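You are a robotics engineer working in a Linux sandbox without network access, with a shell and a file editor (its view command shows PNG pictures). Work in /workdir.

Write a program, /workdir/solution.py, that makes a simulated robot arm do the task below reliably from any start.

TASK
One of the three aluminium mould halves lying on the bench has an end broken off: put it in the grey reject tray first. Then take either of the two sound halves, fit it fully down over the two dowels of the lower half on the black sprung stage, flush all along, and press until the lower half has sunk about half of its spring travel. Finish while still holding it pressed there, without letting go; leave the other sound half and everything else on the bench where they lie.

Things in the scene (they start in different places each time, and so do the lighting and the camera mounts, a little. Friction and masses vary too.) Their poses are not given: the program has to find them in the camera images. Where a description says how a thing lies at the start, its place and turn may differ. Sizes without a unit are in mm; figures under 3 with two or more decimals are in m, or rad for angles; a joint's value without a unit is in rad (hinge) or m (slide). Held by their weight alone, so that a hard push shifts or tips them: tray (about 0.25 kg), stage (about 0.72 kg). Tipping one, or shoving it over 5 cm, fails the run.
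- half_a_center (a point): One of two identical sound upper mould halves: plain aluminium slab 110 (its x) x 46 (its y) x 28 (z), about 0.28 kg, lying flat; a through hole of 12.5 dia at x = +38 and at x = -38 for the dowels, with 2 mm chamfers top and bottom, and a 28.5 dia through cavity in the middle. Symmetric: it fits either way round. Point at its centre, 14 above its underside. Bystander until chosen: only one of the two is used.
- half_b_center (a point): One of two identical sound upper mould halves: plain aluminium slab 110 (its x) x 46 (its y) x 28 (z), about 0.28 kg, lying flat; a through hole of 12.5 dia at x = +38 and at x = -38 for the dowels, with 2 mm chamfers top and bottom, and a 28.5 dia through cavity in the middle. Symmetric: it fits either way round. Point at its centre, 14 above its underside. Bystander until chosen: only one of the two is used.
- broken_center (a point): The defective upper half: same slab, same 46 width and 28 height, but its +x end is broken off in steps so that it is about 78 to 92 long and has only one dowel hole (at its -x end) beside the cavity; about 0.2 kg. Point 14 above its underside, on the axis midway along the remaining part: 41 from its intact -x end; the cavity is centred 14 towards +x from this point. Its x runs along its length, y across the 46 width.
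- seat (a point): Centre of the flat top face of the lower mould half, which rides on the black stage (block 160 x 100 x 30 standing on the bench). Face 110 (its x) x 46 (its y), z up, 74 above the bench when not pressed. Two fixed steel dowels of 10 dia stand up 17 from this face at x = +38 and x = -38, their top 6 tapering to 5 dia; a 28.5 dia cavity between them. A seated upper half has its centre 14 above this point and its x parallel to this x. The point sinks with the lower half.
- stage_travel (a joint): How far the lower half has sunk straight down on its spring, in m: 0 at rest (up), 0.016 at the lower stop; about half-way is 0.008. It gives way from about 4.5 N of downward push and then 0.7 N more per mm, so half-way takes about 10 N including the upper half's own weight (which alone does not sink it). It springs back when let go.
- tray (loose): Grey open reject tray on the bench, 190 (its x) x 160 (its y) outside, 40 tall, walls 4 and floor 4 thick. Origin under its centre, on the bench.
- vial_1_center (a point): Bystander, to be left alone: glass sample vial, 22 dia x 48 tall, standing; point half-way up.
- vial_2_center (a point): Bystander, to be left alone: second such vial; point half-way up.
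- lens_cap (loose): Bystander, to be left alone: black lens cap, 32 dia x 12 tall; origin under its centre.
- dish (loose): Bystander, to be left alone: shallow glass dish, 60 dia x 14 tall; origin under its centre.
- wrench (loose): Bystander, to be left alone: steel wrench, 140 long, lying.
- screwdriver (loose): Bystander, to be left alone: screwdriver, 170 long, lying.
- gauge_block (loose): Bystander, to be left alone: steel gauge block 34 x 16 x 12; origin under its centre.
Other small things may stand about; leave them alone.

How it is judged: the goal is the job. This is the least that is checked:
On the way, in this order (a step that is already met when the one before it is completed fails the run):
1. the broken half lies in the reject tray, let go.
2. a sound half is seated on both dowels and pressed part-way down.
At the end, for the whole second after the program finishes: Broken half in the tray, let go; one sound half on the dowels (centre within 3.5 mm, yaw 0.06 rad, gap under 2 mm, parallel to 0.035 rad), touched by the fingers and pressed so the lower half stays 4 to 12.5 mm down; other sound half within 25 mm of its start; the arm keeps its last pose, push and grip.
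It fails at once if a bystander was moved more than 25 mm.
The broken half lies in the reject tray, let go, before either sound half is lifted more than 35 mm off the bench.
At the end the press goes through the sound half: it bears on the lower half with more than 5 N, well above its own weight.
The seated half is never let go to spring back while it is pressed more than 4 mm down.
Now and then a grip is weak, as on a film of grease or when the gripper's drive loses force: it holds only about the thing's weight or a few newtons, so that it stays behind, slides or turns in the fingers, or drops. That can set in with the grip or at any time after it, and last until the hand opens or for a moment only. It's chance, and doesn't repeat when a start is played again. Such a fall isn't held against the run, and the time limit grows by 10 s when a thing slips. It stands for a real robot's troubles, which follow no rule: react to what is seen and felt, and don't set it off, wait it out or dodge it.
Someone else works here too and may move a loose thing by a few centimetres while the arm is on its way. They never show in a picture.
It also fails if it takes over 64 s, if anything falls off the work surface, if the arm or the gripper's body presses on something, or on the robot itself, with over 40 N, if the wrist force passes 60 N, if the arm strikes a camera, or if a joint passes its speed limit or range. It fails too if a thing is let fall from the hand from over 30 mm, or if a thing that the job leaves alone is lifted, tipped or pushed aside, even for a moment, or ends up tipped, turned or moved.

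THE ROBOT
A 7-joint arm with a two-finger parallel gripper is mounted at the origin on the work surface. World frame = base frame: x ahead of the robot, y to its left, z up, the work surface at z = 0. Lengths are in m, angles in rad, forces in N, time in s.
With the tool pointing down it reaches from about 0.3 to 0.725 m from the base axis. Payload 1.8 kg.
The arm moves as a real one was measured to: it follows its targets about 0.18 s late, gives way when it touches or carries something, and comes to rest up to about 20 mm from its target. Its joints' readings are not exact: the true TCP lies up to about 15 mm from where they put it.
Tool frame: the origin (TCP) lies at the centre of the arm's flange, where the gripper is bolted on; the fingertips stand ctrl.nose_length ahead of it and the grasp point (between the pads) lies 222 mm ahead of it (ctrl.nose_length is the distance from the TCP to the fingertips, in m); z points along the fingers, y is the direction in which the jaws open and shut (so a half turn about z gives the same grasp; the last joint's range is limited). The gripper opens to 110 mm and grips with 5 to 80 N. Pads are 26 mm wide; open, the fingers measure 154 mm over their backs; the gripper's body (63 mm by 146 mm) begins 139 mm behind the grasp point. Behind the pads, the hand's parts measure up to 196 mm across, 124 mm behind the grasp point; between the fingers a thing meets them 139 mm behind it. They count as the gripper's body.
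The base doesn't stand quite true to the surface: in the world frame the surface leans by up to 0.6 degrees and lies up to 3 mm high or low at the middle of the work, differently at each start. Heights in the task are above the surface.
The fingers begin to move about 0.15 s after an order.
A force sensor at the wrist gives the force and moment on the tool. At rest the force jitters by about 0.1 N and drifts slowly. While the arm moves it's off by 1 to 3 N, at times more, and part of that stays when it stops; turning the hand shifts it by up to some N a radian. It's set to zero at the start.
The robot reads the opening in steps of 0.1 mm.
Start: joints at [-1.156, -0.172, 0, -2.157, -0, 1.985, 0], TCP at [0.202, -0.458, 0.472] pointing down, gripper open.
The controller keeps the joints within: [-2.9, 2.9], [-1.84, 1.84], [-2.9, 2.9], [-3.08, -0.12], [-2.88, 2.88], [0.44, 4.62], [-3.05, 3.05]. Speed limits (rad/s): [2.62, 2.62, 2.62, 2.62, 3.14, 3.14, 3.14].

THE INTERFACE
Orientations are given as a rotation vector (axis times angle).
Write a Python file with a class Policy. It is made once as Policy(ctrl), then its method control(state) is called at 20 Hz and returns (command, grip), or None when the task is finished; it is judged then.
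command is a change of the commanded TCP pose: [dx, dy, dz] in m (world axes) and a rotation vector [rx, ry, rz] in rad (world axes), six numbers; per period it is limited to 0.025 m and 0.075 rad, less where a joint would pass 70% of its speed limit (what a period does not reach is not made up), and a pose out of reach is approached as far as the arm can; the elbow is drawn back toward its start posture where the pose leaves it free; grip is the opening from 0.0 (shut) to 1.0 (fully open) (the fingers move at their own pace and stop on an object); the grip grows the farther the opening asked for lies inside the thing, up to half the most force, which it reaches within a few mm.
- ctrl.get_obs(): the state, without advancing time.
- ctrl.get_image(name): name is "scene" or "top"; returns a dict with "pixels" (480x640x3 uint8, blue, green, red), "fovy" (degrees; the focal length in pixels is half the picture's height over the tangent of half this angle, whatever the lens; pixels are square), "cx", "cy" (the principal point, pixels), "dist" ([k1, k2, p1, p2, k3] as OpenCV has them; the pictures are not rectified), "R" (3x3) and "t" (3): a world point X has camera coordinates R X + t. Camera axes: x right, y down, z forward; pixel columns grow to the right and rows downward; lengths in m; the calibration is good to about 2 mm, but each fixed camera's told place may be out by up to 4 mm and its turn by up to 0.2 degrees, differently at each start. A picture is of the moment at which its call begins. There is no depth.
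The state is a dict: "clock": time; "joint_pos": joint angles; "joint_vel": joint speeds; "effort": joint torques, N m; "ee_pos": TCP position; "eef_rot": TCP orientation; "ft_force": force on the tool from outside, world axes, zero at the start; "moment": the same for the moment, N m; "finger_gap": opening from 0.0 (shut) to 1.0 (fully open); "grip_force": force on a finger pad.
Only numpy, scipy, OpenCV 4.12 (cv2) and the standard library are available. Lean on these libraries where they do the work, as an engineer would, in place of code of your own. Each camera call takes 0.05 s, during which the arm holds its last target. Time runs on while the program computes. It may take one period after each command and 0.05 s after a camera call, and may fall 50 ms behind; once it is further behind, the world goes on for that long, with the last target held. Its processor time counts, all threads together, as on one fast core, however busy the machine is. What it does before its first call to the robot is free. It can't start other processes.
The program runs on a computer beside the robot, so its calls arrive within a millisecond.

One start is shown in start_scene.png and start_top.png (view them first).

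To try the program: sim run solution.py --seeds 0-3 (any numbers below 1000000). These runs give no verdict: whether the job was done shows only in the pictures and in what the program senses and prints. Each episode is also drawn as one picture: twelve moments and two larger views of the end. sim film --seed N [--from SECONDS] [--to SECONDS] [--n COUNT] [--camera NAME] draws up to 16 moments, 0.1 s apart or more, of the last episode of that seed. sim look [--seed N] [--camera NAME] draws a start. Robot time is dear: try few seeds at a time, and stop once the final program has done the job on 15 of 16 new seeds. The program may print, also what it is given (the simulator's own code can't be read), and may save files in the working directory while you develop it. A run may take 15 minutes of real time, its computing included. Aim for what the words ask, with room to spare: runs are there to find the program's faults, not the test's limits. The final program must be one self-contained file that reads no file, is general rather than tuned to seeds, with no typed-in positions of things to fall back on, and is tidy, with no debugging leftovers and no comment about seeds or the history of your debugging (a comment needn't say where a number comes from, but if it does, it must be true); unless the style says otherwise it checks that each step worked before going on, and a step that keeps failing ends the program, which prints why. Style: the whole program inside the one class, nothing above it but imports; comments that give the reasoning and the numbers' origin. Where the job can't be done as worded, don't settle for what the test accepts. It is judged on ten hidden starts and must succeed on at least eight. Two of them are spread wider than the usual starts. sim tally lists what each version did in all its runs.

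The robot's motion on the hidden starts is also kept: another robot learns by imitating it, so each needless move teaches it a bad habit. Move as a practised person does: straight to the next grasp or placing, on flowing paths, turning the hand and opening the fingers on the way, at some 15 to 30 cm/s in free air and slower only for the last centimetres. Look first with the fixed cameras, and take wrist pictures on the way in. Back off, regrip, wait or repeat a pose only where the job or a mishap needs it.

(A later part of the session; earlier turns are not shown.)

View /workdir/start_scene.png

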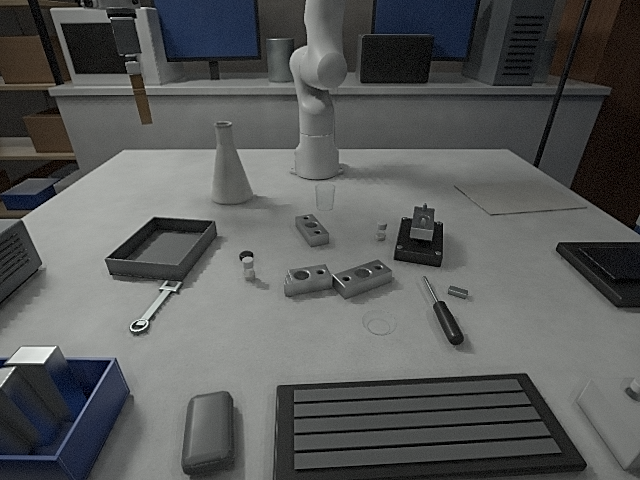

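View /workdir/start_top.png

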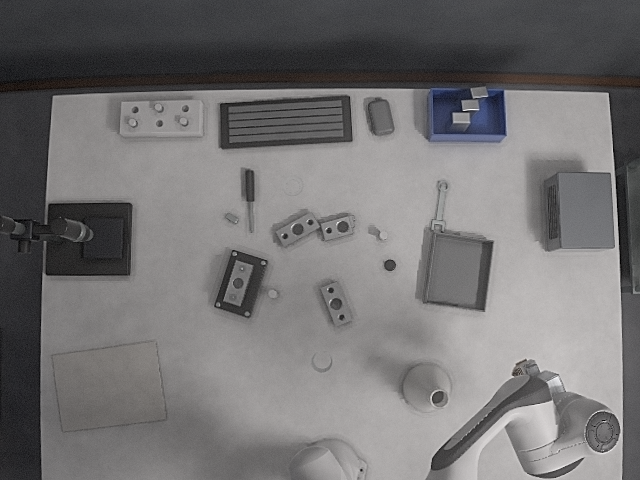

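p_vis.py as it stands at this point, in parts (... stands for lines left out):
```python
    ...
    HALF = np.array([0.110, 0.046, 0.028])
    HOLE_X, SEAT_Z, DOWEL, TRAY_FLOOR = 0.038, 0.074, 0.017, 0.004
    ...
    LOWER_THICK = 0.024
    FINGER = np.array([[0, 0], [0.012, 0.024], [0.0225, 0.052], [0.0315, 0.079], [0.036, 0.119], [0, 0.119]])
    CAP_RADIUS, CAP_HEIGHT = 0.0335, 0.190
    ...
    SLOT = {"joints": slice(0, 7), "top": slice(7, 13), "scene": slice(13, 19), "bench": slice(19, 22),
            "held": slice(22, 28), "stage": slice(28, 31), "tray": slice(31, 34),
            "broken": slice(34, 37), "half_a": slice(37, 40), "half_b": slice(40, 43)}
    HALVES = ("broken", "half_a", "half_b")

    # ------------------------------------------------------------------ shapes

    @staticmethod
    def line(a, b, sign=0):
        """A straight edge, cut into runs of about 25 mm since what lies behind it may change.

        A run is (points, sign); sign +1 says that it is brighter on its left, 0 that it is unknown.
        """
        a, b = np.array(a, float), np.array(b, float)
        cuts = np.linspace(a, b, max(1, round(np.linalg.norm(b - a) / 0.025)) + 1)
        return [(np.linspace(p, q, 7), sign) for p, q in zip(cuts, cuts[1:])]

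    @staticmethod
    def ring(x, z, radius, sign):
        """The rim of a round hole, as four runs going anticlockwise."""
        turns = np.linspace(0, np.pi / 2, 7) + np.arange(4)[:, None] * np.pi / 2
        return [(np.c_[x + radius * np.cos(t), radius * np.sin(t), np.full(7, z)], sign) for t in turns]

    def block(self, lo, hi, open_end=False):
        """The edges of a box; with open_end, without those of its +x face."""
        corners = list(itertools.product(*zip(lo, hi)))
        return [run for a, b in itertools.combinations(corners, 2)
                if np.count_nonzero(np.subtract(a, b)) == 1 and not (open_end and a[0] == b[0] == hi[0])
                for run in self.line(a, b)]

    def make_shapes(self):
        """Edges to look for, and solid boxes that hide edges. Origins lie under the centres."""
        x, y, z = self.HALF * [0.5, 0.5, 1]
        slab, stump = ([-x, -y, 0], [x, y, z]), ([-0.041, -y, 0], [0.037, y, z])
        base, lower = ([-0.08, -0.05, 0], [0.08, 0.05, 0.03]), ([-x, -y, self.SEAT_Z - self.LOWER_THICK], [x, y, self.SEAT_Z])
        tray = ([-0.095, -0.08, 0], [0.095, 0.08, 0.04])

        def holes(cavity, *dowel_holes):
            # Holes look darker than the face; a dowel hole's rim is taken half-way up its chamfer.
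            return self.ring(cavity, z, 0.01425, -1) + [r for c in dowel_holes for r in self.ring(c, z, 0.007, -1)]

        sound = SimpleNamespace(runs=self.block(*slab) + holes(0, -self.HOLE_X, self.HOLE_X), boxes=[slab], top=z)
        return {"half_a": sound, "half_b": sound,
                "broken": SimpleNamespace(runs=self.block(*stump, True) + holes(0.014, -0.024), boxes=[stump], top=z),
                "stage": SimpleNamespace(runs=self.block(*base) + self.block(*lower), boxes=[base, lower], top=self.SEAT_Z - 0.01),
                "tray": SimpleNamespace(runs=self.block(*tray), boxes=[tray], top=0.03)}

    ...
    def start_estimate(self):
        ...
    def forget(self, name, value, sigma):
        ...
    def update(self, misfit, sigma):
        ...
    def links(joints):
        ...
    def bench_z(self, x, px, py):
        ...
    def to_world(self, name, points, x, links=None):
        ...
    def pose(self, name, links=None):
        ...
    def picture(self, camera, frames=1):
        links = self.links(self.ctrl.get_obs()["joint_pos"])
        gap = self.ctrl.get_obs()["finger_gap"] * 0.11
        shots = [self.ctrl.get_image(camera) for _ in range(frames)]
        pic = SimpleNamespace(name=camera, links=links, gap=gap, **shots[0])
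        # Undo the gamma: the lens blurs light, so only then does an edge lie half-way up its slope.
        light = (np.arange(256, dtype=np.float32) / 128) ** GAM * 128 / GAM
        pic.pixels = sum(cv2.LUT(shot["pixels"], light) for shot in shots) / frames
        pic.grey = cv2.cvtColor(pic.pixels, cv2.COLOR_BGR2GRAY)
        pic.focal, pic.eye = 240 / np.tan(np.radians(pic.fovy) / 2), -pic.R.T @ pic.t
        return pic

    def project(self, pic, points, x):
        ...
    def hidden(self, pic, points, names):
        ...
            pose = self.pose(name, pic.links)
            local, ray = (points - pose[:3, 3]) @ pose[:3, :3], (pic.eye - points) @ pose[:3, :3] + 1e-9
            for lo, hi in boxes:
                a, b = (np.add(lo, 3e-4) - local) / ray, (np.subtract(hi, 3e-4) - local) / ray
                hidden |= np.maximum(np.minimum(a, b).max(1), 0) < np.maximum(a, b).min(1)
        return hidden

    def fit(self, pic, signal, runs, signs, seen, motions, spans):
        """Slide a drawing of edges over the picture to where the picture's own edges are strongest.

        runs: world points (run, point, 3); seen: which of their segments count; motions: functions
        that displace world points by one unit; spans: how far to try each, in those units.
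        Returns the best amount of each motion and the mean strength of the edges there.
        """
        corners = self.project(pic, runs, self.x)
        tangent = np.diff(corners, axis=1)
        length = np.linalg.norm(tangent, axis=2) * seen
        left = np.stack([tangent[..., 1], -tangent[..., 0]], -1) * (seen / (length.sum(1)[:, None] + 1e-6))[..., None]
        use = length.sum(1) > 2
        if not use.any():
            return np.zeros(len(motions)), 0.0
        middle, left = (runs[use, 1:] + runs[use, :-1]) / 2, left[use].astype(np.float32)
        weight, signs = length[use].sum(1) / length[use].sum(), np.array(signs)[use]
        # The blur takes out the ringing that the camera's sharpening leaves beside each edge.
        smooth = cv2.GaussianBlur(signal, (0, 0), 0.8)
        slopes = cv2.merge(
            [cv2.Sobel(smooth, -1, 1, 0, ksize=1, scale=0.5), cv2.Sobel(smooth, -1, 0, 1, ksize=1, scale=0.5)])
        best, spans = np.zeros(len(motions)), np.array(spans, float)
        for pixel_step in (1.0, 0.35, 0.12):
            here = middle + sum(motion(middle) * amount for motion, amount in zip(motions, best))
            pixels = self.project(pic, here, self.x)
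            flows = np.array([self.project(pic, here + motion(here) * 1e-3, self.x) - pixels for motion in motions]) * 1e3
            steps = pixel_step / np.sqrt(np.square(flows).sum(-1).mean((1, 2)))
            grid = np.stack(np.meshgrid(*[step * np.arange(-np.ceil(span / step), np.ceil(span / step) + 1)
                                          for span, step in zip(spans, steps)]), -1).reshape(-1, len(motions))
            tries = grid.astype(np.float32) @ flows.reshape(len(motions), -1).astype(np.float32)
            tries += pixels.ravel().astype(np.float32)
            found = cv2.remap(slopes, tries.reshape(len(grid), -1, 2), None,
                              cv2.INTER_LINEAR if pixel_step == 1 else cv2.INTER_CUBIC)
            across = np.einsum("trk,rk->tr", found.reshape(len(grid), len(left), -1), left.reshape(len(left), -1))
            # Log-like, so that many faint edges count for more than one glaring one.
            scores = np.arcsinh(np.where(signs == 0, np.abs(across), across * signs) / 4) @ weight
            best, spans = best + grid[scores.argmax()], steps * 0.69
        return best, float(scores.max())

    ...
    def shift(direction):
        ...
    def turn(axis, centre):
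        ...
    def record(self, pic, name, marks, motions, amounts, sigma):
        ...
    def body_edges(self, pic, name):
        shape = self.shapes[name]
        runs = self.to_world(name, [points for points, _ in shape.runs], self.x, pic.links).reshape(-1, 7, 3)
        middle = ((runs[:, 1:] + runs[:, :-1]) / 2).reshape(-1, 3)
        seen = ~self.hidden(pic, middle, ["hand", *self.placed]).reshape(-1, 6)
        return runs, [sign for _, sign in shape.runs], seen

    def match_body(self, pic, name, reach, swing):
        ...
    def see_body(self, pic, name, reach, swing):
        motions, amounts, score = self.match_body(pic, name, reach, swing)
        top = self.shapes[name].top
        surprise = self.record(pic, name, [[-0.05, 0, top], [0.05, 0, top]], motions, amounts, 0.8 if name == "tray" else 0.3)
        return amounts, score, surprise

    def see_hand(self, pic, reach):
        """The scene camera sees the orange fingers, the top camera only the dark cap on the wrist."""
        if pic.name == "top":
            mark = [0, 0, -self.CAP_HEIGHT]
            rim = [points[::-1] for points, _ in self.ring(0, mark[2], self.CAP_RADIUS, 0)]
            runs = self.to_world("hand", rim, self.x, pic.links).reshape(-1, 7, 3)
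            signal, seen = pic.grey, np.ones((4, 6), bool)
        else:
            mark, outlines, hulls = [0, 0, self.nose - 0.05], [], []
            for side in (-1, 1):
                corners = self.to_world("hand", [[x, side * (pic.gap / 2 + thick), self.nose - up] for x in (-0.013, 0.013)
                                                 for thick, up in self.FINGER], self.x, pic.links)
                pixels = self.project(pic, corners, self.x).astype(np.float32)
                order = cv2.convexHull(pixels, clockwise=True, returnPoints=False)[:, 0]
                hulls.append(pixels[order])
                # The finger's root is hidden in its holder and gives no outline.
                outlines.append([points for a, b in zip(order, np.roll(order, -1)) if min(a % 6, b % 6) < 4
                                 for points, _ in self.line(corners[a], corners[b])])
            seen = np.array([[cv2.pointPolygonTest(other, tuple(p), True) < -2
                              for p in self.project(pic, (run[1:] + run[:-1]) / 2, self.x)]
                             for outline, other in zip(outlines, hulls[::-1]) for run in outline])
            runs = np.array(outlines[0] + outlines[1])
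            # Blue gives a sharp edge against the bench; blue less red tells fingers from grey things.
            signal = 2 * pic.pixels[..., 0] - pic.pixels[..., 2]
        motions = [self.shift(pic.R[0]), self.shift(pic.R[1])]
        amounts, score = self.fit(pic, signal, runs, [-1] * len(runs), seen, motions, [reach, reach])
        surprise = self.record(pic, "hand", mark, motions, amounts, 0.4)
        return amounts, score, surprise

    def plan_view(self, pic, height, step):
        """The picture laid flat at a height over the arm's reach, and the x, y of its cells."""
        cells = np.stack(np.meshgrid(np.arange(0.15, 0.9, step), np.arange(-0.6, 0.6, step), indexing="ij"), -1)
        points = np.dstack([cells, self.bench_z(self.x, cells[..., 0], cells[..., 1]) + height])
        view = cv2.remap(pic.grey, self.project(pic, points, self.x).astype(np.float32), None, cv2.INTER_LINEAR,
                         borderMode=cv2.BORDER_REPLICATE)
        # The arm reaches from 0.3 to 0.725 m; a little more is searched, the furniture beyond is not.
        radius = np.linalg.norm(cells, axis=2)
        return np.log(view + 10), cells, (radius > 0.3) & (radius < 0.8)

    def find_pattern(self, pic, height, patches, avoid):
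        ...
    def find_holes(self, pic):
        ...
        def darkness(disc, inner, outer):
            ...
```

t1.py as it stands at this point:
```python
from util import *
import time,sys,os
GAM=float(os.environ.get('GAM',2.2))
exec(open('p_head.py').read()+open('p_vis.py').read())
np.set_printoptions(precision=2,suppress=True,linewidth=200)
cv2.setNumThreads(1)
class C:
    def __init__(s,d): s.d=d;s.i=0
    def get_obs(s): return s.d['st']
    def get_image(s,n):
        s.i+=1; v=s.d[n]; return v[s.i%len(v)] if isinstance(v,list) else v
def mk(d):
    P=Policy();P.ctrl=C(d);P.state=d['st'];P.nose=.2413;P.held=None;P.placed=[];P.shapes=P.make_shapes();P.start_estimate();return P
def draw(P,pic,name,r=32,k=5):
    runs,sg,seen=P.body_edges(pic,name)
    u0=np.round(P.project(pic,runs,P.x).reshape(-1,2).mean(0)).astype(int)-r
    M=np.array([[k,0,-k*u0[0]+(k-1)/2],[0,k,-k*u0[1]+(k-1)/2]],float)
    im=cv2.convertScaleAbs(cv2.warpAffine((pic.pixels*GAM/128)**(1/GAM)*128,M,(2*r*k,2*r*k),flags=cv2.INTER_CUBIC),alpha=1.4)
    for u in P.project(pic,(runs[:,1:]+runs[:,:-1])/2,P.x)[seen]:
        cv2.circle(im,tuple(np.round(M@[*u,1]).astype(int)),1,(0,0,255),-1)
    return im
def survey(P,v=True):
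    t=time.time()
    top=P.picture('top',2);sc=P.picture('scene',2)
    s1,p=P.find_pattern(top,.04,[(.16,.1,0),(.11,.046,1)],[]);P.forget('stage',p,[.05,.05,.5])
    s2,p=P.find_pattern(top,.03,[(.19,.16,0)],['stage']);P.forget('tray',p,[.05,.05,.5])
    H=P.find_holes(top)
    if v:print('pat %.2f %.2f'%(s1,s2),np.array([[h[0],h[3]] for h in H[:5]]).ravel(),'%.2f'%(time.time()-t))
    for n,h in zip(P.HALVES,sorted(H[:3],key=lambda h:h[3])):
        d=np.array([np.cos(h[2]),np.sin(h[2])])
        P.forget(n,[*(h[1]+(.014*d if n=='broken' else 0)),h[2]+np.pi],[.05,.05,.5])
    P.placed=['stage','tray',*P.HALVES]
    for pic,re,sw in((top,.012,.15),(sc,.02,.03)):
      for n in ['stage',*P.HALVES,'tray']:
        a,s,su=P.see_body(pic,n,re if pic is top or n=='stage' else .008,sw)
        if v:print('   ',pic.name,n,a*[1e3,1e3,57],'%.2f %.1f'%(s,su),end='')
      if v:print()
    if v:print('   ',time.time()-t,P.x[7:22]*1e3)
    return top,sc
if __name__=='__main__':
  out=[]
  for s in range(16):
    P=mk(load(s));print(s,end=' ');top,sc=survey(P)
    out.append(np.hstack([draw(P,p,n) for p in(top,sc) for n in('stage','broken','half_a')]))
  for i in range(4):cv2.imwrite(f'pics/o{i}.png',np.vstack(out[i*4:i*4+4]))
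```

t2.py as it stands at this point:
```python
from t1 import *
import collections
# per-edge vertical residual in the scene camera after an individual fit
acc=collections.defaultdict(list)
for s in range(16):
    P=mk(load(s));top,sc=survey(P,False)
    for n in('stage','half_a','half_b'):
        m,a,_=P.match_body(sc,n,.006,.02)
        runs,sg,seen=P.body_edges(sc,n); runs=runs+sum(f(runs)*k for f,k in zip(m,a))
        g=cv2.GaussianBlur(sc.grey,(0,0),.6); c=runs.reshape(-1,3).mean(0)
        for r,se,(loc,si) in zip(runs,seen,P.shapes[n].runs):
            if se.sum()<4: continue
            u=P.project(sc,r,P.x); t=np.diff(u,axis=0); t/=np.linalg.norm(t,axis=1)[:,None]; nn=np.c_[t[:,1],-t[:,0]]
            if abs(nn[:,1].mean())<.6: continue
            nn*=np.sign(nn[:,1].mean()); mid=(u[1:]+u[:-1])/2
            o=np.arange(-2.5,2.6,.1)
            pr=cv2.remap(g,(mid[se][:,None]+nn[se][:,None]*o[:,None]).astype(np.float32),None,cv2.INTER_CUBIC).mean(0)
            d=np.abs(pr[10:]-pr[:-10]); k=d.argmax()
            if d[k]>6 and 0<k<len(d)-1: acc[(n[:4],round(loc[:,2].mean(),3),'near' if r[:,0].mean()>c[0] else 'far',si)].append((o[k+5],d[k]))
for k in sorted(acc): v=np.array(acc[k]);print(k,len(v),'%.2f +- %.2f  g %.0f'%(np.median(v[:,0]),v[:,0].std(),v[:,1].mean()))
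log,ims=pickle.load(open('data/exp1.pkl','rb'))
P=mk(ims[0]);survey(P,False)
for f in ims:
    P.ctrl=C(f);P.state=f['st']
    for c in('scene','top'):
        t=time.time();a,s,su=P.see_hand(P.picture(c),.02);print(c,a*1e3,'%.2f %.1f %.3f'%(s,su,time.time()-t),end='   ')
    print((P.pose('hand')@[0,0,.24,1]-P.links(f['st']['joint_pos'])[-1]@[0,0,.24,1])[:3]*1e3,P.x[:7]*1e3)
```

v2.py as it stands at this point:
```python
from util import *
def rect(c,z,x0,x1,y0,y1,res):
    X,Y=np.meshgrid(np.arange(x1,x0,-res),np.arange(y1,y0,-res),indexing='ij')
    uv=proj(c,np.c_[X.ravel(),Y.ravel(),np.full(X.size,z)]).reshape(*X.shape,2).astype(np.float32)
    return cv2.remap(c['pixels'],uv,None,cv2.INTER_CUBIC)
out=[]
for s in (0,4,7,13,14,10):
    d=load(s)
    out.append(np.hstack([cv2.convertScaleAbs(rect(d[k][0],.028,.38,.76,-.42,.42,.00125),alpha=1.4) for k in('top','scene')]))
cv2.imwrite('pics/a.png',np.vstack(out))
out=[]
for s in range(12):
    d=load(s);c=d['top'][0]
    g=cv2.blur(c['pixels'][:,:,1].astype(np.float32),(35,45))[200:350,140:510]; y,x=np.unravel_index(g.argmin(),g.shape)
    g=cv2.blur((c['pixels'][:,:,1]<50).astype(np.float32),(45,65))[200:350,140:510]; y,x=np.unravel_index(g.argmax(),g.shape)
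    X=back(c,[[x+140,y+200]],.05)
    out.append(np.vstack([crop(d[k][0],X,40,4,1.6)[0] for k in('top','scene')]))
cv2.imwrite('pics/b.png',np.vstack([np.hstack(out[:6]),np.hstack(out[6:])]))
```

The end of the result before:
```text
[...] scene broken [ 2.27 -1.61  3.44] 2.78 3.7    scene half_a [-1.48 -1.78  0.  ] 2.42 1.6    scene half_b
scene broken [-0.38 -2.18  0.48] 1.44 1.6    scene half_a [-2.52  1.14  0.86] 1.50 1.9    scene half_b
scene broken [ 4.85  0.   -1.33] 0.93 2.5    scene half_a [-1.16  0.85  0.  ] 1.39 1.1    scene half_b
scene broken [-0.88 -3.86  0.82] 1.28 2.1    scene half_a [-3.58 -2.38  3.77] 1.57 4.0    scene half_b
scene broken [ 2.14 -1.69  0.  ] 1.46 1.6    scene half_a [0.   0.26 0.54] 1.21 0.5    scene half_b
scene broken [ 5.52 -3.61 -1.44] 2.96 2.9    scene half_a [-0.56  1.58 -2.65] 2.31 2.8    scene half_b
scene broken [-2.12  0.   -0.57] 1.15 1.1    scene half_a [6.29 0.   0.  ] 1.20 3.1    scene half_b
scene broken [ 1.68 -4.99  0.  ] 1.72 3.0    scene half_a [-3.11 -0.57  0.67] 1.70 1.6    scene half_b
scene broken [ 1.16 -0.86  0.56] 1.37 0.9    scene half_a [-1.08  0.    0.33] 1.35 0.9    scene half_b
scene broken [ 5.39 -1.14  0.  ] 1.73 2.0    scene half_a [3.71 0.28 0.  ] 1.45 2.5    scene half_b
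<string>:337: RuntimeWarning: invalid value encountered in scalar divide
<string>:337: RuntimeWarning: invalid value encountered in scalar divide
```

```bash
cd /workdir; python3 - <<'E'
s=open('p_vis.py').read()
def rep(a,b,n=1):
    global s
    assert a in s,a
    s=s.replace(a,b)
rep("""        light = (np.arange(256, dtype=np.float32) / 128) ** GAM * 128 / GAM
""","""        light = (np.arange(256, dtype=np.float32) / 128) ** 2
""")
rep('''def line(a, b, sign=0):''','''def line(a, b, trust=1.0):''')
rep('''A run is (points, sign); sign +1 says that it is brighter on its left, 0 that it is unknown.''',
'''A run is (points, sign, trust): sign -1 says that it is darker on its left, 0 that this is
        unknown; trust is its weight in the last, fine part of a fit.''')
rep("return [(np.linspace(p, q, 7), sign) for","return [(np.linspace(p, q, 7), 0, trust) for")
rep('''def ring(x, z, radius, sign):
        """The rim of a round hole, as four runs going anticlockwise."""''','''def ring(x, z, radius, trust=1.0):
        """The rim of a dark disc, as four runs going anticlockwise."""''')
rep("np.full(7, z)], sign) for t","np.full(7, z)], -1, trust) for t")
rep("def block(self, lo, hi, open_end=False):","def block(self, lo, hi, trust=1.0, open_end=False):")
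rep("for run in self.line(a, b)]","for run in self.line(a, b, trust)]")
rep("""            # Holes look darker than the face; a dowel hole's rim is taken half-way up its chamfer.
            return self.ring(cavity, z, 0.01425, -1) + [r for c in dowel_holes for r in self.ring(c, z, 0.007, -1)]
""","""            # Holes tell a half from other things, but glints on their chamfers shift them: low trust.
            return self.ring(cavity, z, 0.01425, 0.25) + [r for c in dowel_holes for r in self.ring(c, z, 0.007, 0.25)]
""")
rep("self.block(*stump, True)","self.block(*stump, open_end=True)")
rep("self.block(*base) + self.block(*lower)","self.block(*base, 0.15) + self.block(*lower)")
rep("""        tray = ([-0.095, -0.08, 0], [0.095, 0.08, 0.04])
""","""        tray, floor = ([-0.095, -0.08, 0], [0.095, 0.08, 0.04]), ([-0.091, -0.076, 0.004], [0.091, 0.076, 0.04])
        walls = [([-0.095, -0.08, 0], [0.095, 0.08, 0.004])]
        walls += [([-0.095, s - 0.002, 0], [0.095, s + 0.002, 0.04]) for s in (-0.078, 0.078)]
        walls += [([s - 0.002, -0.08, 0], [s + 0.002, 0.08, 0.04]) for s in (-0.093, 0.093)]
""")
rep("runs=self.block(*tray), boxes=[tray]","runs=self.block(*tray) + self.block(*floor), boxes=walls")
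rep("def fit(self, pic, signal, runs, signs, seen, motions, spans):","def fit(self, pic, signal, runs, signs, trust, seen, motions, spans):")
rep("""        weight, signs = length[use].sum(1) / length[use].sum(), np.array(signs)[use]
""","""        weight, signs, trust = length[use].sum(1), np.array(signs)[use], np.array(trust)[use]
""")
rep("""        smooth = cv2.GaussianBlur(signal, (0, 0), 0.8)
""","""        # Slopes are taken relative to the light around the thing, which shadows change.
        u, v = np.clip(corners.mean((0, 1)), 0, [639, 479]).astype(int)
        smooth = cv2.GaussianBlur(signal, (0, 0), 0.8) / pic.grey[max(v - 40, 0):v + 40, max(u - 40, 0):u + 40].mean()
""")
rep("""            scores = np.arcsinh(np.where(signs == 0, np.abs(across), across * signs) / 4) @ weight
            best, spans = best + grid[scores.argmax()], steps * 0.69
        return best, float(scores.max())""","""            strength = np.arcsinh(np.where(signs == 0, np.abs(across), across * signs) / 0.06)
            k = (strength @ (weight if pixel_step == 1 else weight * trust)).argmax()
            best, spans = best + grid[k], steps * (1 if pixel_step == 1 else 0.68)
        return best, float(strength[k] @ weight / weight.sum())""")
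rep("[points for points, _ in shape.runs]","points")
rep("""        shape = self.shapes[name]
        runs =""","""        points, signs, trust = zip(*self.shapes[name].runs)
        runs =""")
rep("return runs, [sign for _, sign in shape.runs], seen","return runs, signs, trust, seen")
rep("0.8 if name ==","1.5 if name ==")
rep("[points[::-1] for points, _ in self.ring(0, mark[2], self.CAP_RADIUS, 0)]","[run[0][::-1] for run in self.ring(0, mark[2], self.CAP_RADIUS)]")
rep("outlines.append([points for a, b","outlines.append([run[0] for a, b")
rep("for points, _ in self.line(corners[a]","for run in self.line(corners[a]")
rep("[-1] * len(runs), seen","[-1] * len(runs), [1] * len(runs), seen")
rep("np.log(view + 10)","np.log(view + 0.03) / 2")
open('p_vis.py','w').write(s)
s=open('t1.py').read()
s=s.replace("(pic.pixels*GAM/128)**(1/GAM)*128","pic.pixels**.5*128").replace("runs,sg,seen","runs,sg,tr,seen")
open('t1.py','w').write(s)
s=open('t2.py').read()
s=s.replace("runs,sg,seen","runs,sg,tr,seen").replace("(loc,si)","(loc,si,_)").replace("d[k]>6","d[k]>.08")
open('t2.py','w').write(s)
E
export OMP_NUM_THREADS=1; python3 t2.py |grep '^('; python3 t1.py | grep -E 'scene|pat'
cat > t3.py <<'E'
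from t1 import *
log,ims=pickle.load(open('data/exp1.pkl','rb'))
for H in (.165,.175,.185,.195):
  Policy.CAP_HEIGHT=H
  P=mk(ims[0]);survey(P,False);S=[]
  for f in ims[1:]+ims[:1]:
    P.ctrl=C(f);P.state=f['st']
    for c in('scene','top'):
        a,s,su=P.see_hand(P.picture(c),.025);S.append(su)
        if H==.175:print(c,a*1e3,'%.2f %.1f'%(s,su),end='   ' if c=='scene' else '\n')
  print(H,np.array(S),np.square(S).sum(),P.x[:22]*1e3)
  for r in(.030,.031,.032,.033,.034,.035,.036):
    Policy.CAP_RADIUS=r;x,cov=P.x,P.cov;sc=[]
    for f in ims[1:]:
        P.ctrl=C(f);P.state=f['st'];sc.append(P.see_hand(P.picture('top'),.006)[1]);P.x,P.cov=x,cov
    print('%.3f %.2f'%(r,np.mean(sc)),end='; ')
  print();Policy.CAP_RADIUS=.0335
E
python3 t3.py
```

```text
('half', np.float64(0.0), 'far', 0) 10 0.10 +- 0.75  g 0
('half', np.float64(0.0), 'near', 0) 100 0.05 +- 0.51  g 0
('half', np.float64(0.028), 'far', -1) 110 0.20 +- 0.53  g 1
('half', np.float64(0.028), 'far', 0) 137 -0.20 +- 0.44  g 1
('half', np.float64(0.028), 'near', -1) 106 0.40 +- 0.56  g 1
('half', np.float64(0.028), 'near', 0) 131 -0.30 +- 0.45  g 1
('stag', np.float64(0.0), 'far', 0) 9 -0.70 +- 0.12  g 0
('stag', np.float64(0.0), 'near', 0) 69 -0.70 +- 0.64  g 0
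('stag', np.float64(0.03), 'far', 0) 27 0.70 +- 0.61  g 0
('stag', np.float64(0.03), 'near', 0) 32 -0.90 +- 0.99  g 0
('stag', np.float64(0.05), 'far', 0) 7 0.20 +- 0.26  g 0
('stag', np.float64(0.05), 'near', 0) 40 0.10 +- 0.31  g 0
('stag', np.float64(0.074), 'far', 0) 49 0.20 +- 0.26  g 0
('stag', np.float64(0.074), 'near', 0) 49 -0.20 +- 0.39  g 0
0 pat 0.73 0.66 [ 0.93  0.89  0.9  -0.05  0.89  0.94  0.37 -0.37  0.35 -0.05] 0.27
    scene stage [-16.32  -5.26   0.3 ] 1.96 2.0    scene broken [-1.71  0.65  0.  ] 1.61 0.6    scene half_a [-1.36 -3.05  0.53] 1.69 3.5    scene half_b [-3.41 -1.61 -0.92] 1.39 3.7    scene tray [-1.04 -0.86 -0.2 ] 1.89 0.3
1 pat 0.77 0.70 [ 0.79 -0.01  0.72  0.98  0.64  0.99  0.36 -1.15  0.36  0.15] 0.21
    scene stage [ 4.69 -8.4   0.26] 2.16 1.8    scene broken [ 8.66 -3.04  4.46] 1.92 6.0    scene half_a [-0.86  0.25  0.71] 1.74 1.1    scene half_b [-1.6  -0.28  0.79] 1.81 1.3    scene tray [-4.32  5.32 -0.39] 2.11 1.2
2 pat 0.60 0.79 [ 0.88  1.03  0.85  0.98  0.8   0.17  0.39 -0.09  0.37 -0.1 ] 0.17
    scene stage [-9.46  1.53  0.  ] 2.01 1.1    scene broken [3.46 0.16 2.37] 1.48 3.0    scene half_a [4.68 2.55 0.49] 1.70 4.2    scene half_b [ 0.77  0.24 -0.77] 1.62 1.1    scene tray [ 2.6   6.9  -0.68] 2.21 1.7
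3 pat 0.76 0.62 [ 1.07  0.04  0.93  0.94  0.88  0.96  0.37 -0.08  0.33  0.56] 0.17
    scene stage [5.35 7.4  0.24] 1.84 1.3    scene broken [-1.22 -4.23  0.  ] 1.96 2.0    scene half_a [5.32 0.29 1.25] 1.63 3.3    scene half_b [ 0.   -1.38 -0.38] 1.67 1.5    scene tray [-2.63  3.97  0.89] 1.89 1.0
4 pat 0.75 0.76 [ 0.81  0.68  0.66  0.99  0.55  0.14  0.36 -0.51  0.32 -0.32] 0.16
    scene stage [-12.03  -1.56   0.46] 2.08 1.9    scene broken [ 1.3  -1.67  0.48] 1.99 1.6    scene half_a [-1.94  0.    0.  ] 2.61 1.1    scene half_b [-4.31  2.05  0.59] 2.60 3.4    scene tray [ 0.   -4.19  0.52] 2.01 1.0
5 pat 0.78 0.66 [ 0.8  -0.1   0.78  0.95  0.69  0.98  0.39 -0.07  0.35 -0.12] 0.17
    scene stage [ 3.24 -2.8   0.78] 1.88 1.1    scene broken [-1.54  0.2   0.  ] 1.54 0.5    scene half_a [ 1.02  0.8  -0.41] 1.57 1.4    scene half_b [ 1.   -2.06  0.95] 1.70 2.6    scene tray [-2.96  2.91  0.19] 2.05 0.7
6 pat 0.73 0.78 [ 0.55  0.09  0.5   0.85  0.49  0.81  0.33  0.06  0.27 -0.07] 0.17
    scene stage [-4.18  1.9   0.75] 1.71 1.0    scene broken [0.89 0.   1.37] 2.49 1.4    scene half_a [ 0.51 -2.59  0.52] 2.41 2.3    scene half_b [1.91 0.   0.  ] 2.32 1.7    scene tray [-1.52  0.71 -0.16] 2.43 0.4
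7 pat 0.81 0.66 [ 1.07  0.96  1.05  0.06  1.    0.92  0.39 -0.11  0.3   0.45] 0.19
    scene stage [-9.    4.44  0.  ] 1.93 1.6    scene broken [-0.72 -3.21  0.49] 1.76 2.3    scene half_a [-3.42  1.34  0.  ] 1.56 2.9    scene half_b [-1.37  0.5   0.84] 1.78 1.3    scene tray [-1.4   3.58  0.3 ] 2.24 0.9
8 pat 0.83 0.63 [ 1.02  0.95  0.88  0.95  0.79  0.11  0.28 -0.44  0.27 -0.01] 0.17
    scene stage [ 7.82  0.96 -1.07] 1.93 1.5    scene broken [ 4.42  0.72 -0.88] 1.28 2.2    scene half_a [-3.06  1.97  0.  ] 1.55 2.3    scene half_b [0.   0.56 0.5 ] 1.55 0.8    scene tray [-3.21 -5.   -0.38] 2.11 1.2
9 pat 0.75 0.65 [ 0.91  0.86  0.88  0.03  0.79  0.93  0.32 -0.05  0.3  -0.83] 0.18
    scene stage [-7.44  2.3   0.  ] 2.05 1.3    scene broken [ 2.83 -4.68  0.81] 1.55 3.1    scene half_a [-3.56 -1.12  0.94] 1.69 2.0    scene half_b [-0.56 -2.1   3.8 ] 1.81 3.9    scene tray [-1.54  5.75  1.57] 2.32 1.5
10 pat 0.72 0.78 [ 0.65  0.98  0.61  0.98  0.6   0.01  0.29 -0.25  0.25  0.17] 0.16
    scene stage [-3.04  3.06 -0.77] 1.88 1.1    scene broken [ 1.88 -1.98 -0.64] 1.57 1.8    scene half_a [-0.89  0.26  1.07] 1.43 1.2    scene half_b [ 4.63  2.39 -0.31] 1.54 4.4    scene tray [ 0.69 -1.83 -0.14] 2.14 0.5
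11 pat 0.83 0.72 [ 0.86 -0.05  0.85  0.76  0.66  0.82  0.38 -0.01  0.33 -0.17] 0.19
    scene stage [ 8.87 -2.29  0.25] 1.97 1.2    scene broken [ 3.95 -3.9  -0.68] 2.48 2.5    scene half_a [-0.56  1.58 -2.64] 1.90 2.8    scene half_b [-2.03  2.24  0.  ] 2.75 2.8    scene tray [-1.91  3.17 -0.79] 2.12 1.0
12 pat 0.76 0.61 [ 1.14  0.06  1.03  0.82  0.98  0.9   0.37  0.01  0.35 -0.  ] 0.22
    scene stage [ 5.55 -4.57 -0.94] 1.62 1.4    scene broken [-2.12  0.72 -1.1 ] 1.36 1.3    scene half_a [ 1.14  1.73 -0.38] 1.86 1.4    scene half_b [-1.63 -2.76  0.  ] 1.26 3.1    scene tray [-1.47 -3.49 -0.66] 1.41 0.8
13 pat 0.80 0.67 [ 0.67  1.01  0.62  0.23  0.55  0.88  0.34 -0.17  0.27 -0.07] 0.22
    scene stage [-9.07 -0.96  1.15] 1.91 1.9    scene broken [ 1.34 -5.92  0.  ] 1.88 3.5    scene half_a [-2.43 -0.16  0.  ] 1.78 1.6    scene half_b [-2.27 -0.86  0.  ] 1.87 1.6    scene tray [2.96 4.76 0.22] 1.38 1.4
14 pat 0.76 0.68 [ 0.95  0.93  0.84  0.93  0.77  0.03  0.33 -0.14  0.32 -0.27] 0.17
    scene stage [ 2.   -3.05  0.  ] 2.00 0.5    scene broken [ 0.4  -1.09  0.55] 1.82 1.0    scene half_a [4.4  4.97 1.15] 1.69 5.6    scene half_b [-4.94 -2.68  0.64] 1.60 5.2    scene tray [-3.56 -2.61  0.19] 1.70 0.8
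15 pat 0.75 0.73 [ 0.65  0.05  0.57  0.99  0.53  0.81  0.27 -0.05  0.27 -0.01] 0.18
    scene stage [ 0.73 -4.56 -0.44] 2.25 1.0    scene broken [ 5.   -0.69  0.54] 2.03 1.9    scene half_a [3.71 1.09 0.  ] 1.86 2.9    scene half_b [-1.06 -0.83 -0.41] 1.54 1.3    scene tray [ 0.5   5.93 -0.36] 1.95 1.5
0.165 [ 2.71  3.93  1.83  1.4   6.36  4.15  4.48  1.4   5.5   1.37  3.01  1.86  3.29  1.52  1.82  0.99  1.26  0.77  1.83  0.51  1.35  0.52  2.    1.48 20.51  2.  ] 608.5824299895015 [  2.93  12.81   4.32   7.78  19.88 -10.26  -0.     1.26  -1.67   1.06   1.48  -0.55 -11.94  -2.67   0.55  -0.23   2.49   2.06   0.53   3.52  -4.35  11.31]
0.030 1.72; 0.031 1.89; 0.032 2.37; 0.033 2.73; 0.034 2.74; 0.035 2.35; 0.036 2.09; 
scene [10.13  9.61] 2.41 2.7   top [5.37 0.22] 2.78 2.3
scene [1.18 1.44] 2.47 1.5   top [ 0.67 -0.65] 2.79 0.9
scene [7.17 3.51] 2.46 5.4   top [-0.89 -0.23] 2.98 0.9
scene [ 1.81 -1.21] 2.52 2.1   top [-0.23  0.  ] 2.93 0.2
scene [ 0.24 -6.38] 2.03 6.4   top [-0.21  0.  ] 2.68 0.2
scene [ 2.03 -1.81] 2.50 2.2   top [ 0.23 -0.9 ] 2.83 0.9
scene [0.5  1.68] 2.41 1.7   top [-0.23  0.88] 2.82 1.0
scene [-0.49  0.98] 2.49 0.9   top [0.44 0.22] 2.77 0.5
scene [0.   0.49] 2.52 0.5   top [0.23 0.  ] 2.68 0.3
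scene [-0.26  0.51] 2.46 0.6   top [0.23 0.  ] 2.66 0.3
scene [-0.26  0.75] 2.53 0.8   top [0. 0.] 2.63 0.0
scene [ 0.44 -1.91] 2.35 2.3   top [-0.66 -0.42] 2.67 1.0
scene [-4.72 -5.66] 1.35 5.0   top [-0.63  1.33] 2.88 1.5
0.175 [2.71 2.34 1.52 0.92 5.42 0.86 2.06 0.24 6.37 0.22 2.2  0.91 1.66 0.99 0.94 0.51 0.48 0.25 0.58 0.26 0.83 0.   2.31 0.98 4.97 1.54] 136.31993939130678 [ 4.17 12.07  5.61  4.02 21.59 -2.44 -0.    1.6  -1.03  2.62  1.65 -0.01 -5.07  0.16 -1.76  0.42  2.87  3.86  0.78  3.01 -2.41 10.78]
0.030 1.74; 0.031 1.92; 0.032 2.41; 0.033 2.74; 0.034 2.71; 0.035 2.34; 0.036 2.06; 
0.185 [ 2.71  0.77  1.23  0.3   4.24  0.6   1.92  0.53  6.15  0.52  2.33  1.24  2.02  0.66  0.7   1.52  0.33  1.12  0.58  0.82  1.35  0.84  1.75  0.4  22.25  0.66] 587.7222842101411 [ 2.41  5.29  5.89 -3.49 19.92  4.7   0.    2.15 -2.25  1.55  2.41 -0.52  0.64 -2.56  0.15 -0.83  2.52  3.04  1.73  3.51 -3.95  9.97]
0.030 1.75; 0.031 2.00; 0.032 2.49; 0.033 2.76; 0.034 2.64; 0.035 2.31; 0.036 2.01; 
0.195 [ 2.71  1.    0.88  0.22  3.62  2.34  1.62  1.51  6.3   1.62  3.77  2.06  2.82  1.    1.01  2.4   1.61  1.63  0.35  1.2   1.86  1.23  1.6   0.39 22.5   0.31] 630.063667014074 [ 2.31  0.99  6.43 -9.24 19.96 11.68 -0.    2.52 -2.5   1.83  2.82 -0.82  6.72 -3.26 -0.34 -0.51  2.78  2.72  2.3   3.16 -4.42  9.97]
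0.030 1.78; 0.031 2.06; 0.032 2.55; 0.033 2.76; 0.034 2.56; 0.035 2.27; 0.036 1.99;
```

```bash
cd /workdir; cat >> t1.py <<'E'
FITS=[]
_fit=Policy.fit
def fit(P,pic,signal,runs,signs,trust,seen,motions,spans):
    a,s=_fit(P,pic,signal,runs,signs,trust,seen,motions,spans)
    r2=runs+sum(f(runs)*k for f,k in zip(motions,a))
    FITS.append((pic,P.project(pic,(r2[:,1:]+r2[:,:-1])/2,P.x)[seen],s));return a,s
Policy.fit=fit
def show(f,r=40,k=6):
    pic,U,s=f; u0=np.round((U.min(0)+U.max(0))/2).astype(int)-r
    M=np.array([[k,0,-k*u0[0]+(k-1)/2],[0,k,-k*u0[1]+(k-1)/2]],float)
    im=cv2.convertScaleAbs(cv2.warpAffine(pic.pixels**.5*128,M,(2*r*k,2*r*k),flags=cv2.INTER_CUBIC),alpha=1.4)
    for u in U: cv2.circle(im,tuple(np.round(M@[*u,1]).astype(int)),1,(0,0,255),-1)
    cv2.putText(im,'%.2f'%s,(3,15),0,.5,(0,255,0),1);return im
def grid(L,n):
    L=L+[L[0]*0]*(-len(L)%n); return np.vstack([np.hstack(L[i:i+n]) for i in range(0,len(L),n)])
E
cat > t4.py <<'E'
from t1 import *
log,ims=pickle.load(open('data/exp1.pkl','rb'))
Policy.CAP_HEIGHT=.18
P=mk(ims[0]);survey(P,False);FITS.clear()
for f in ims[1:]+ims[:1]:
    P.ctrl=C(f);P.state=f['st']
    for c in('scene','top'): P.see_hand(P.picture(c),.025)
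cv2.imwrite('pics/a.png',grid([show(FITS[2*i]) for i in(0,1,2,3,4,5,6,12)],4))
L=[]
for s,i in((14,2),(14,3),(1,1),(2,2),(10,3),(9,3),(13,1),(0,3),(3,2)):
    FITS.clear();survey(mk(load(s)),False);L+=[show(FITS[i],32,5),show(FITS[5+i],32,5)]
cv2.imwrite('pics/b.png',grid(L,6))
E
python3 t4.py
```

View /workdir/pics/a.png

View /workdir/pics/b.png

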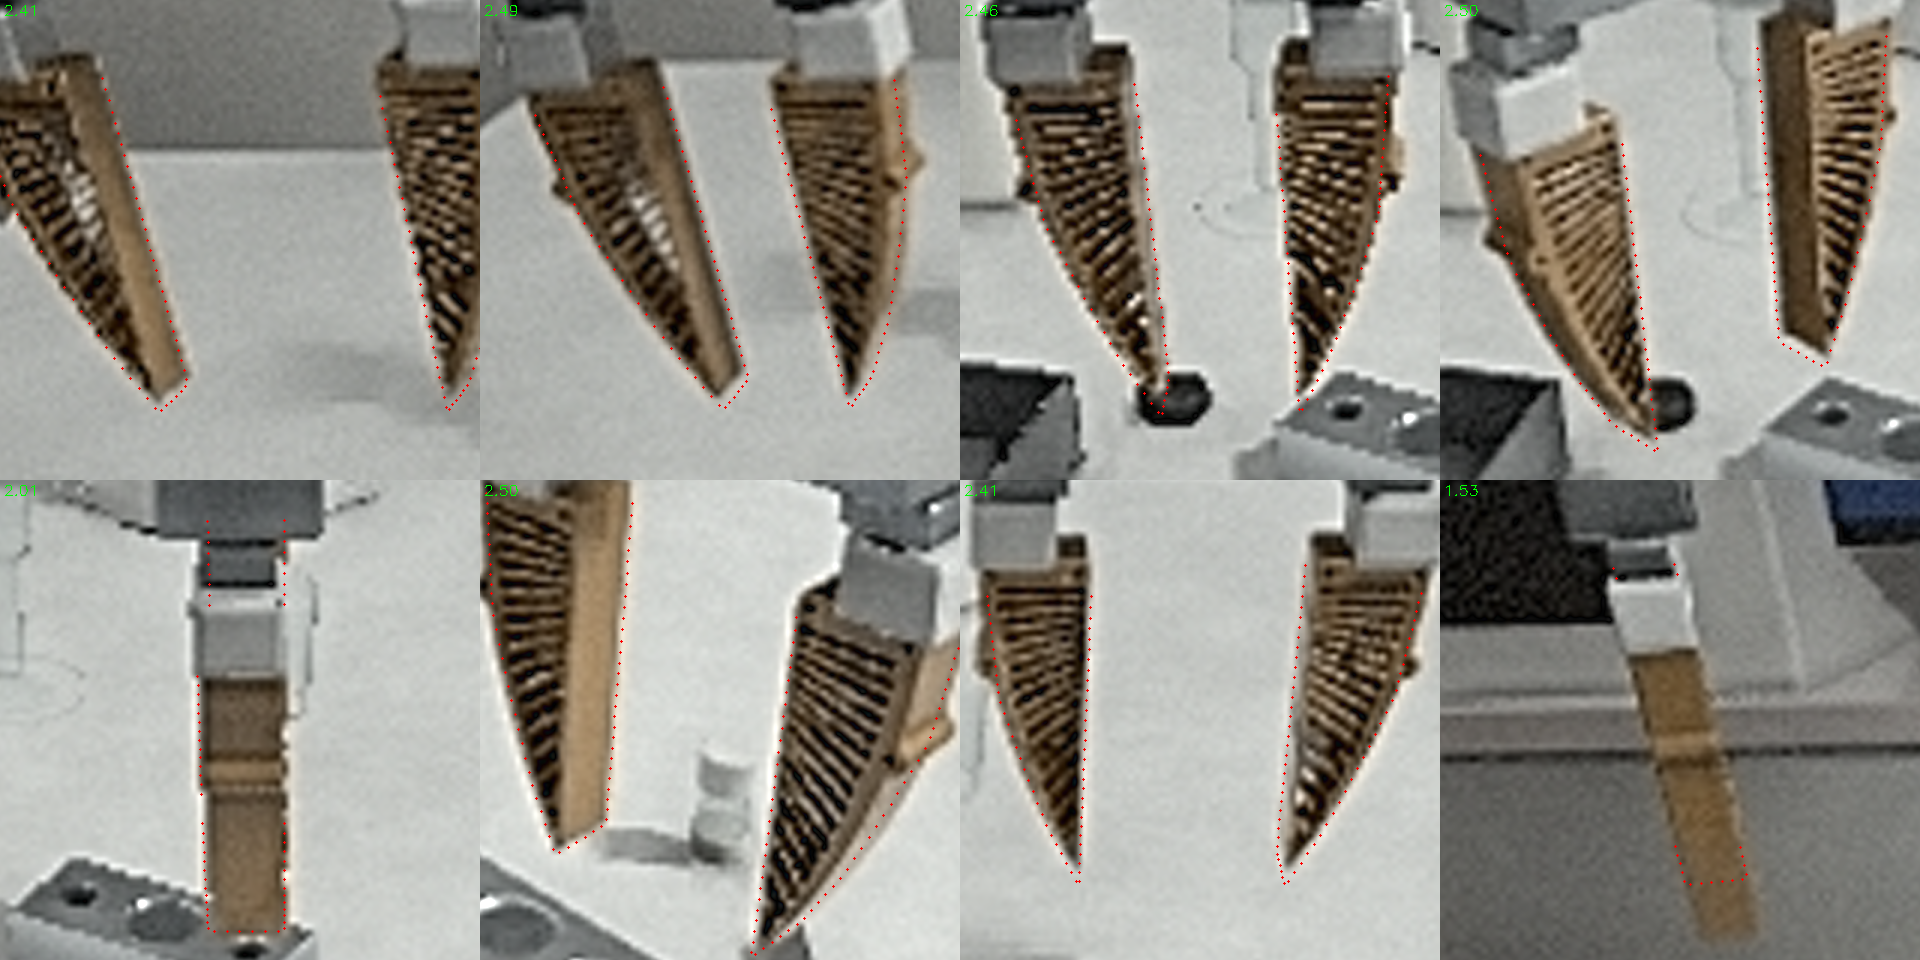

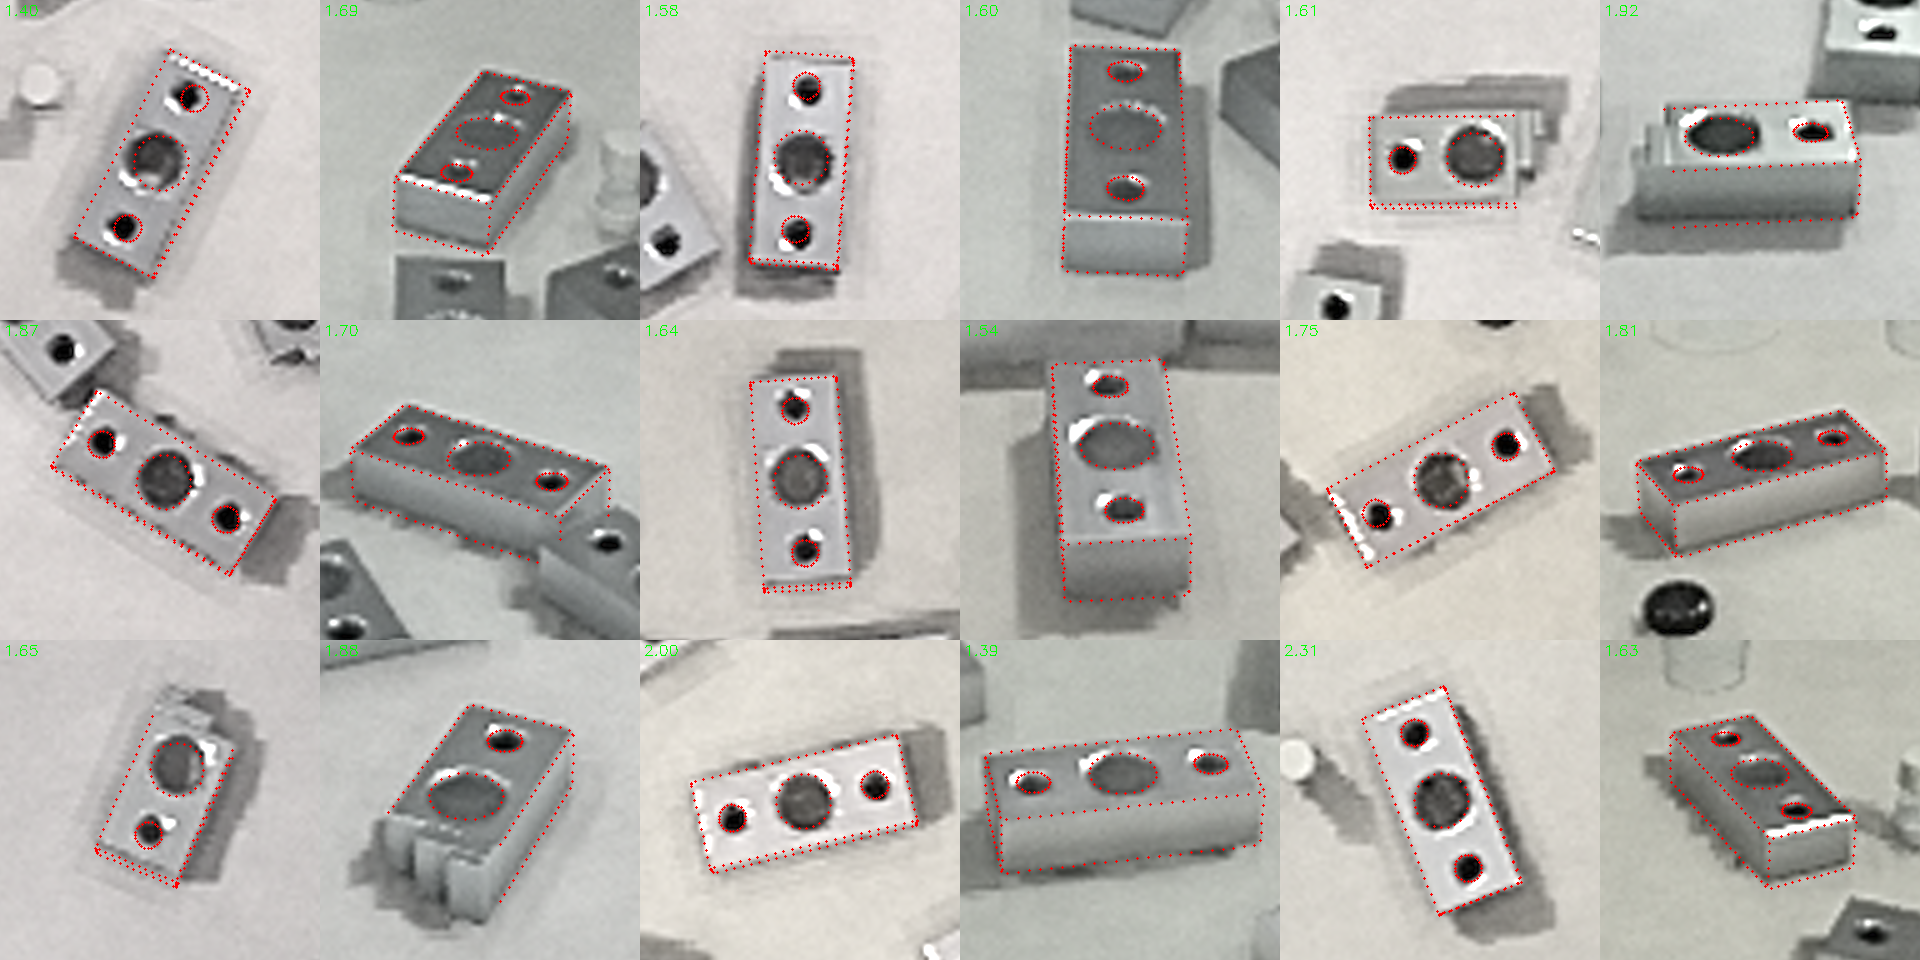

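```bash
cd /workdir; python3 - <<'E'
s=open('p_vis.py').read()
def rep(a,b,n=1):
    global s
    assert a in s,a
    s=s.replace(a,b)
rep("""        pic.grey = cv2.cvtColor(pic.pixels, cv2.COLOR_BGR2GRAY)
""","""        pic.grey = cv2.cvtColor(pic.pixels, cv2.COLOR_BGR2GRAY)
        if OPEN: pic.grey = cv2.morphologyEx(pic.grey, cv2.MORPH_OPEN, np.ones((OPEN, OPEN)) if OPEN>0 else cv2.getStructuringElement(cv2.MORPH_CROSS,(3,3)))
""")
rep("0.01425, 0.25)","0.01425, TR)");rep("0.007, 0.25)","0.007, TR)")
rep("/ 128) ** 2\n","/ 128) ** GAM\n")
rep("(0, 0), 0.8)","(0, 0), BL)")
rep("/ 0.06)","/ (SC*GAM))")
open('p_vis.py','w').write(s)
s=open('t1.py').read()
s=s.replace("GAM=float(os.environ.get('GAM',2.2))","GAM=2;OPEN=3;TR=1;BL=.8;SC=.03")
open('t1.py','w').write(s)
E
cat > t5.py <<'E'
import t1,itertools
from t1 import *
from multiprocessing import Pool
D=[load(s) for s in range(16)]
def ev(a):
    t1.GAM,t1.OPEN,t1.TR,t1.BL,t1.SC=a
    S=[];Y=[]
    for d in D:
        P=mk(d);r=P.see_body
        def sb(pic,n,*k):
            o=r(pic,n,*k)
            if pic.name=='scene' and n!='tray':S.append(o[2]);Y.append(o[0][2]*57)
            return o
        P.see_body=sb;survey(P,False);FITS.clear()
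    S=np.array(S);return a,np.sqrt(np.mean(S**2)),S.max(),np.std(Y)
for r in sorted(Pool(4).map(ev,list(itertools.product((1,1.5,2),(0,3,-1),(.3,1),(.6,.9),(.03,.1)))),key=lambda r:r[1]):print(r[0],'%.2f %.2f %.2f'%r[1:])
E
OMP_NUM_THREADS=1 python3 t5.py
```

```text
(1, 0, 1, 0.6, 0.1) 1.70 3.60 0.64
(1, -1, 1, 0.6, 0.1) 1.72 3.60 0.57
(1.5, -1, 1, 0.6, 0.1) 1.74 3.83 0.57
(1.5, 0, 1, 0.6, 0.1) 1.75 3.60 0.66
(1, 3, 1, 0.6, 0.1) 1.75 3.71 0.65
(2, 3, 1, 0.6, 0.1) 1.77 3.61 0.64
(1.5, 3, 1, 0.6, 0.1) 1.77 3.61 0.64
(2, 0, 1, 0.6, 0.1) 1.77 3.87 0.65
(2, -1, 1, 0.6, 0.1) 1.78 3.83 0.57
(1.5, -1, 1, 0.9, 0.1) 1.78 3.83 0.60
(1, -1, 1, 0.9, 0.1) 1.79 3.33 0.65
(1, 0, 1, 0.9, 0.1) 1.82 3.40 0.60
(2, -1, 1, 0.6, 0.03) 1.86 3.55 0.69
(2, -1, 1, 0.9, 0.1) 1.87 3.80 0.62
(2, 0, 1, 0.9, 0.1) 1.87 3.74 0.69
(1.5, 0, 1, 0.9, 0.1) 1.87 3.91 0.64
(1.5, 0, 1, 0.6, 0.03) 1.88 3.87 0.76
(1.5, -1, 1, 0.6, 0.03) 1.89 3.79 0.74
(1, -1, 0.3, 0.6, 0.1) 1.89 3.99 0.60
(1, 0, 0.3, 0.6, 0.1) 1.90 3.82 0.58
(1, 3, 1, 0.9, 0.1) 1.90 3.64 0.83
(2, 0, 1, 0.6, 0.03) 1.90 4.15 0.79
(1, -1, 1, 0.6, 0.03) 1.90 3.83 0.68
(1, 0, 1, 0.6, 0.03) 1.90 3.60 0.82
(1.5, 0, 0.3, 0.6, 0.1) 1.91 3.93 0.59
(2, 3, 1, 0.9, 0.1) 1.91 3.83 0.68
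(1.5, 0, 0.3, 0.6, 0.03) 1.92 4.29 0.66
(2, 0, 0.3, 0.6, 0.1) 1.92 4.21 0.56
(1.5, 3, 1, 0.9, 0.1) 1.95 3.92 0.93
(2, -1, 0.3, 0.6, 0.1) 1.95 4.29 0.59
(1, 0, 0.3, 0.6, 0.03) 1.95 4.29 0.67
(1.5, -1, 0.3, 0.6, 0.1) 1.96 4.30 0.65
(1.5, 3, 1, 0.6, 0.03) 1.98 3.70 0.70
(1, 3, 1, 0.6, 0.03) 1.99 3.91 0.96
(1.5, 3, 0.3, 0.6, 0.1) 1.99 4.06 0.63
(2, 3, 1, 0.6, 0.03) 2.01 4.00 0.75
(1, 0, 1, 0.9, 0.03) 2.02 3.96 0.84
(1.5, -1, 0.3, 0.6, 0.03) 2.03 4.36 0.74
(1, -1, 1, 0.9, 0.03) 2.04 4.06 0.85
(1, 3, 0.3, 0.6, 0.1) 2.04 4.47 1.01
(2, -1, 0.3, 0.6, 0.03) 2.05 4.49 0.71
(1.5, -1, 1, 0.9, 0.03) 2.05 3.96 0.82
(2, 0, 0.3, 0.6, 0.03) 2.06 5.29 0.76
(2, 3, 0.3, 0.6, 0.1) 2.07 4.37 0.67
(1, -1, 0.3, 0.6, 0.03) 2.08 4.54 0.76
(2, -1, 1, 0.9, 0.03) 2.09 4.08 0.87
(1.5, 0, 1, 0.9, 0.03) 2.12 5.14 0.97
(2, 0, 1, 0.9, 0.03) 2.14 5.41 0.99
(2, -1, 0.3, 0.9, 0.1) 2.15 5.09 0.71
(1, 3, 0.3, 0.6, 0.03) 2.17 4.38 0.73
(1.5, -1, 0.3, 0.9, 0.1) 2.18 4.83 0.73
(1.5, 3, 0.3, 0.6, 0.03) 2.19 4.38 0.74
(1, 3, 1, 0.9, 0.03) 2.21 4.31 1.06
(2, 3, 0.3, 0.6, 0.03) 2.22 4.66 0.74
(1.5, 3, 1, 0.9, 0.03) 2.22 4.34 1.11
(2, 3, 1, 0.9, 0.03) 2.23 4.91 1.15
(1, 0, 0.3, 0.9, 0.03) 2.25 6.01 0.83
(1, 0, 0.3, 0.9, 0.1) 2.26 6.47 0.87
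(1.5, 0, 0.3, 0.9, 0.1) 2.29 7.03 0.91
(1.5, 3, 0.3, 0.9, 0.1) 2.31 5.06 1.14
(2, 3, 0.3, 0.9, 0.1) 2.32 5.09 1.11
(2, -1, 0.3, 0.9, 0.03) 2.38 5.90 0.90
(1, -1, 0.3, 0.9, 0.1) 2.39 6.60 0.80
(1.5, -1, 0.3, 0.9, 0.03) 2.39 5.11 0.83
(2, 0, 0.3, 0.9, 0.1) 2.40 7.18 1.01
(1.5, 0, 0.3, 0.9, 0.03) 2.41 5.86 1.02
(1, 3, 0.3, 0.9, 0.1) 2.44 6.09 1.13
(2, 0, 0.3, 0.9, 0.03) 2.45 6.06 1.03
(1, -1, 0.3, 0.9, 0.03) 2.66 6.47 1.18
(1.5, 3, 0.3, 0.9, 0.03) 2.69 5.96 1.28
(2, 3, 0.3, 0.9, 0.03) 2.75 6.05 1.37
(1, 3, 0.3, 0.9, 0.03) 2.78 6.28 1.26
<string>:345: RuntimeWarning: divide by zero encountered in scalar divide
<string>:345: RuntimeWarning: divide by zero encountered in scalar divide
<string>:345: RuntimeWarning: divide by zero encountered in scalar divide
<string>:345: RuntimeWarning: invalid value encountered in scalar divide
<string>:345: RuntimeWarning: invalid value encountered in scalar divide
```

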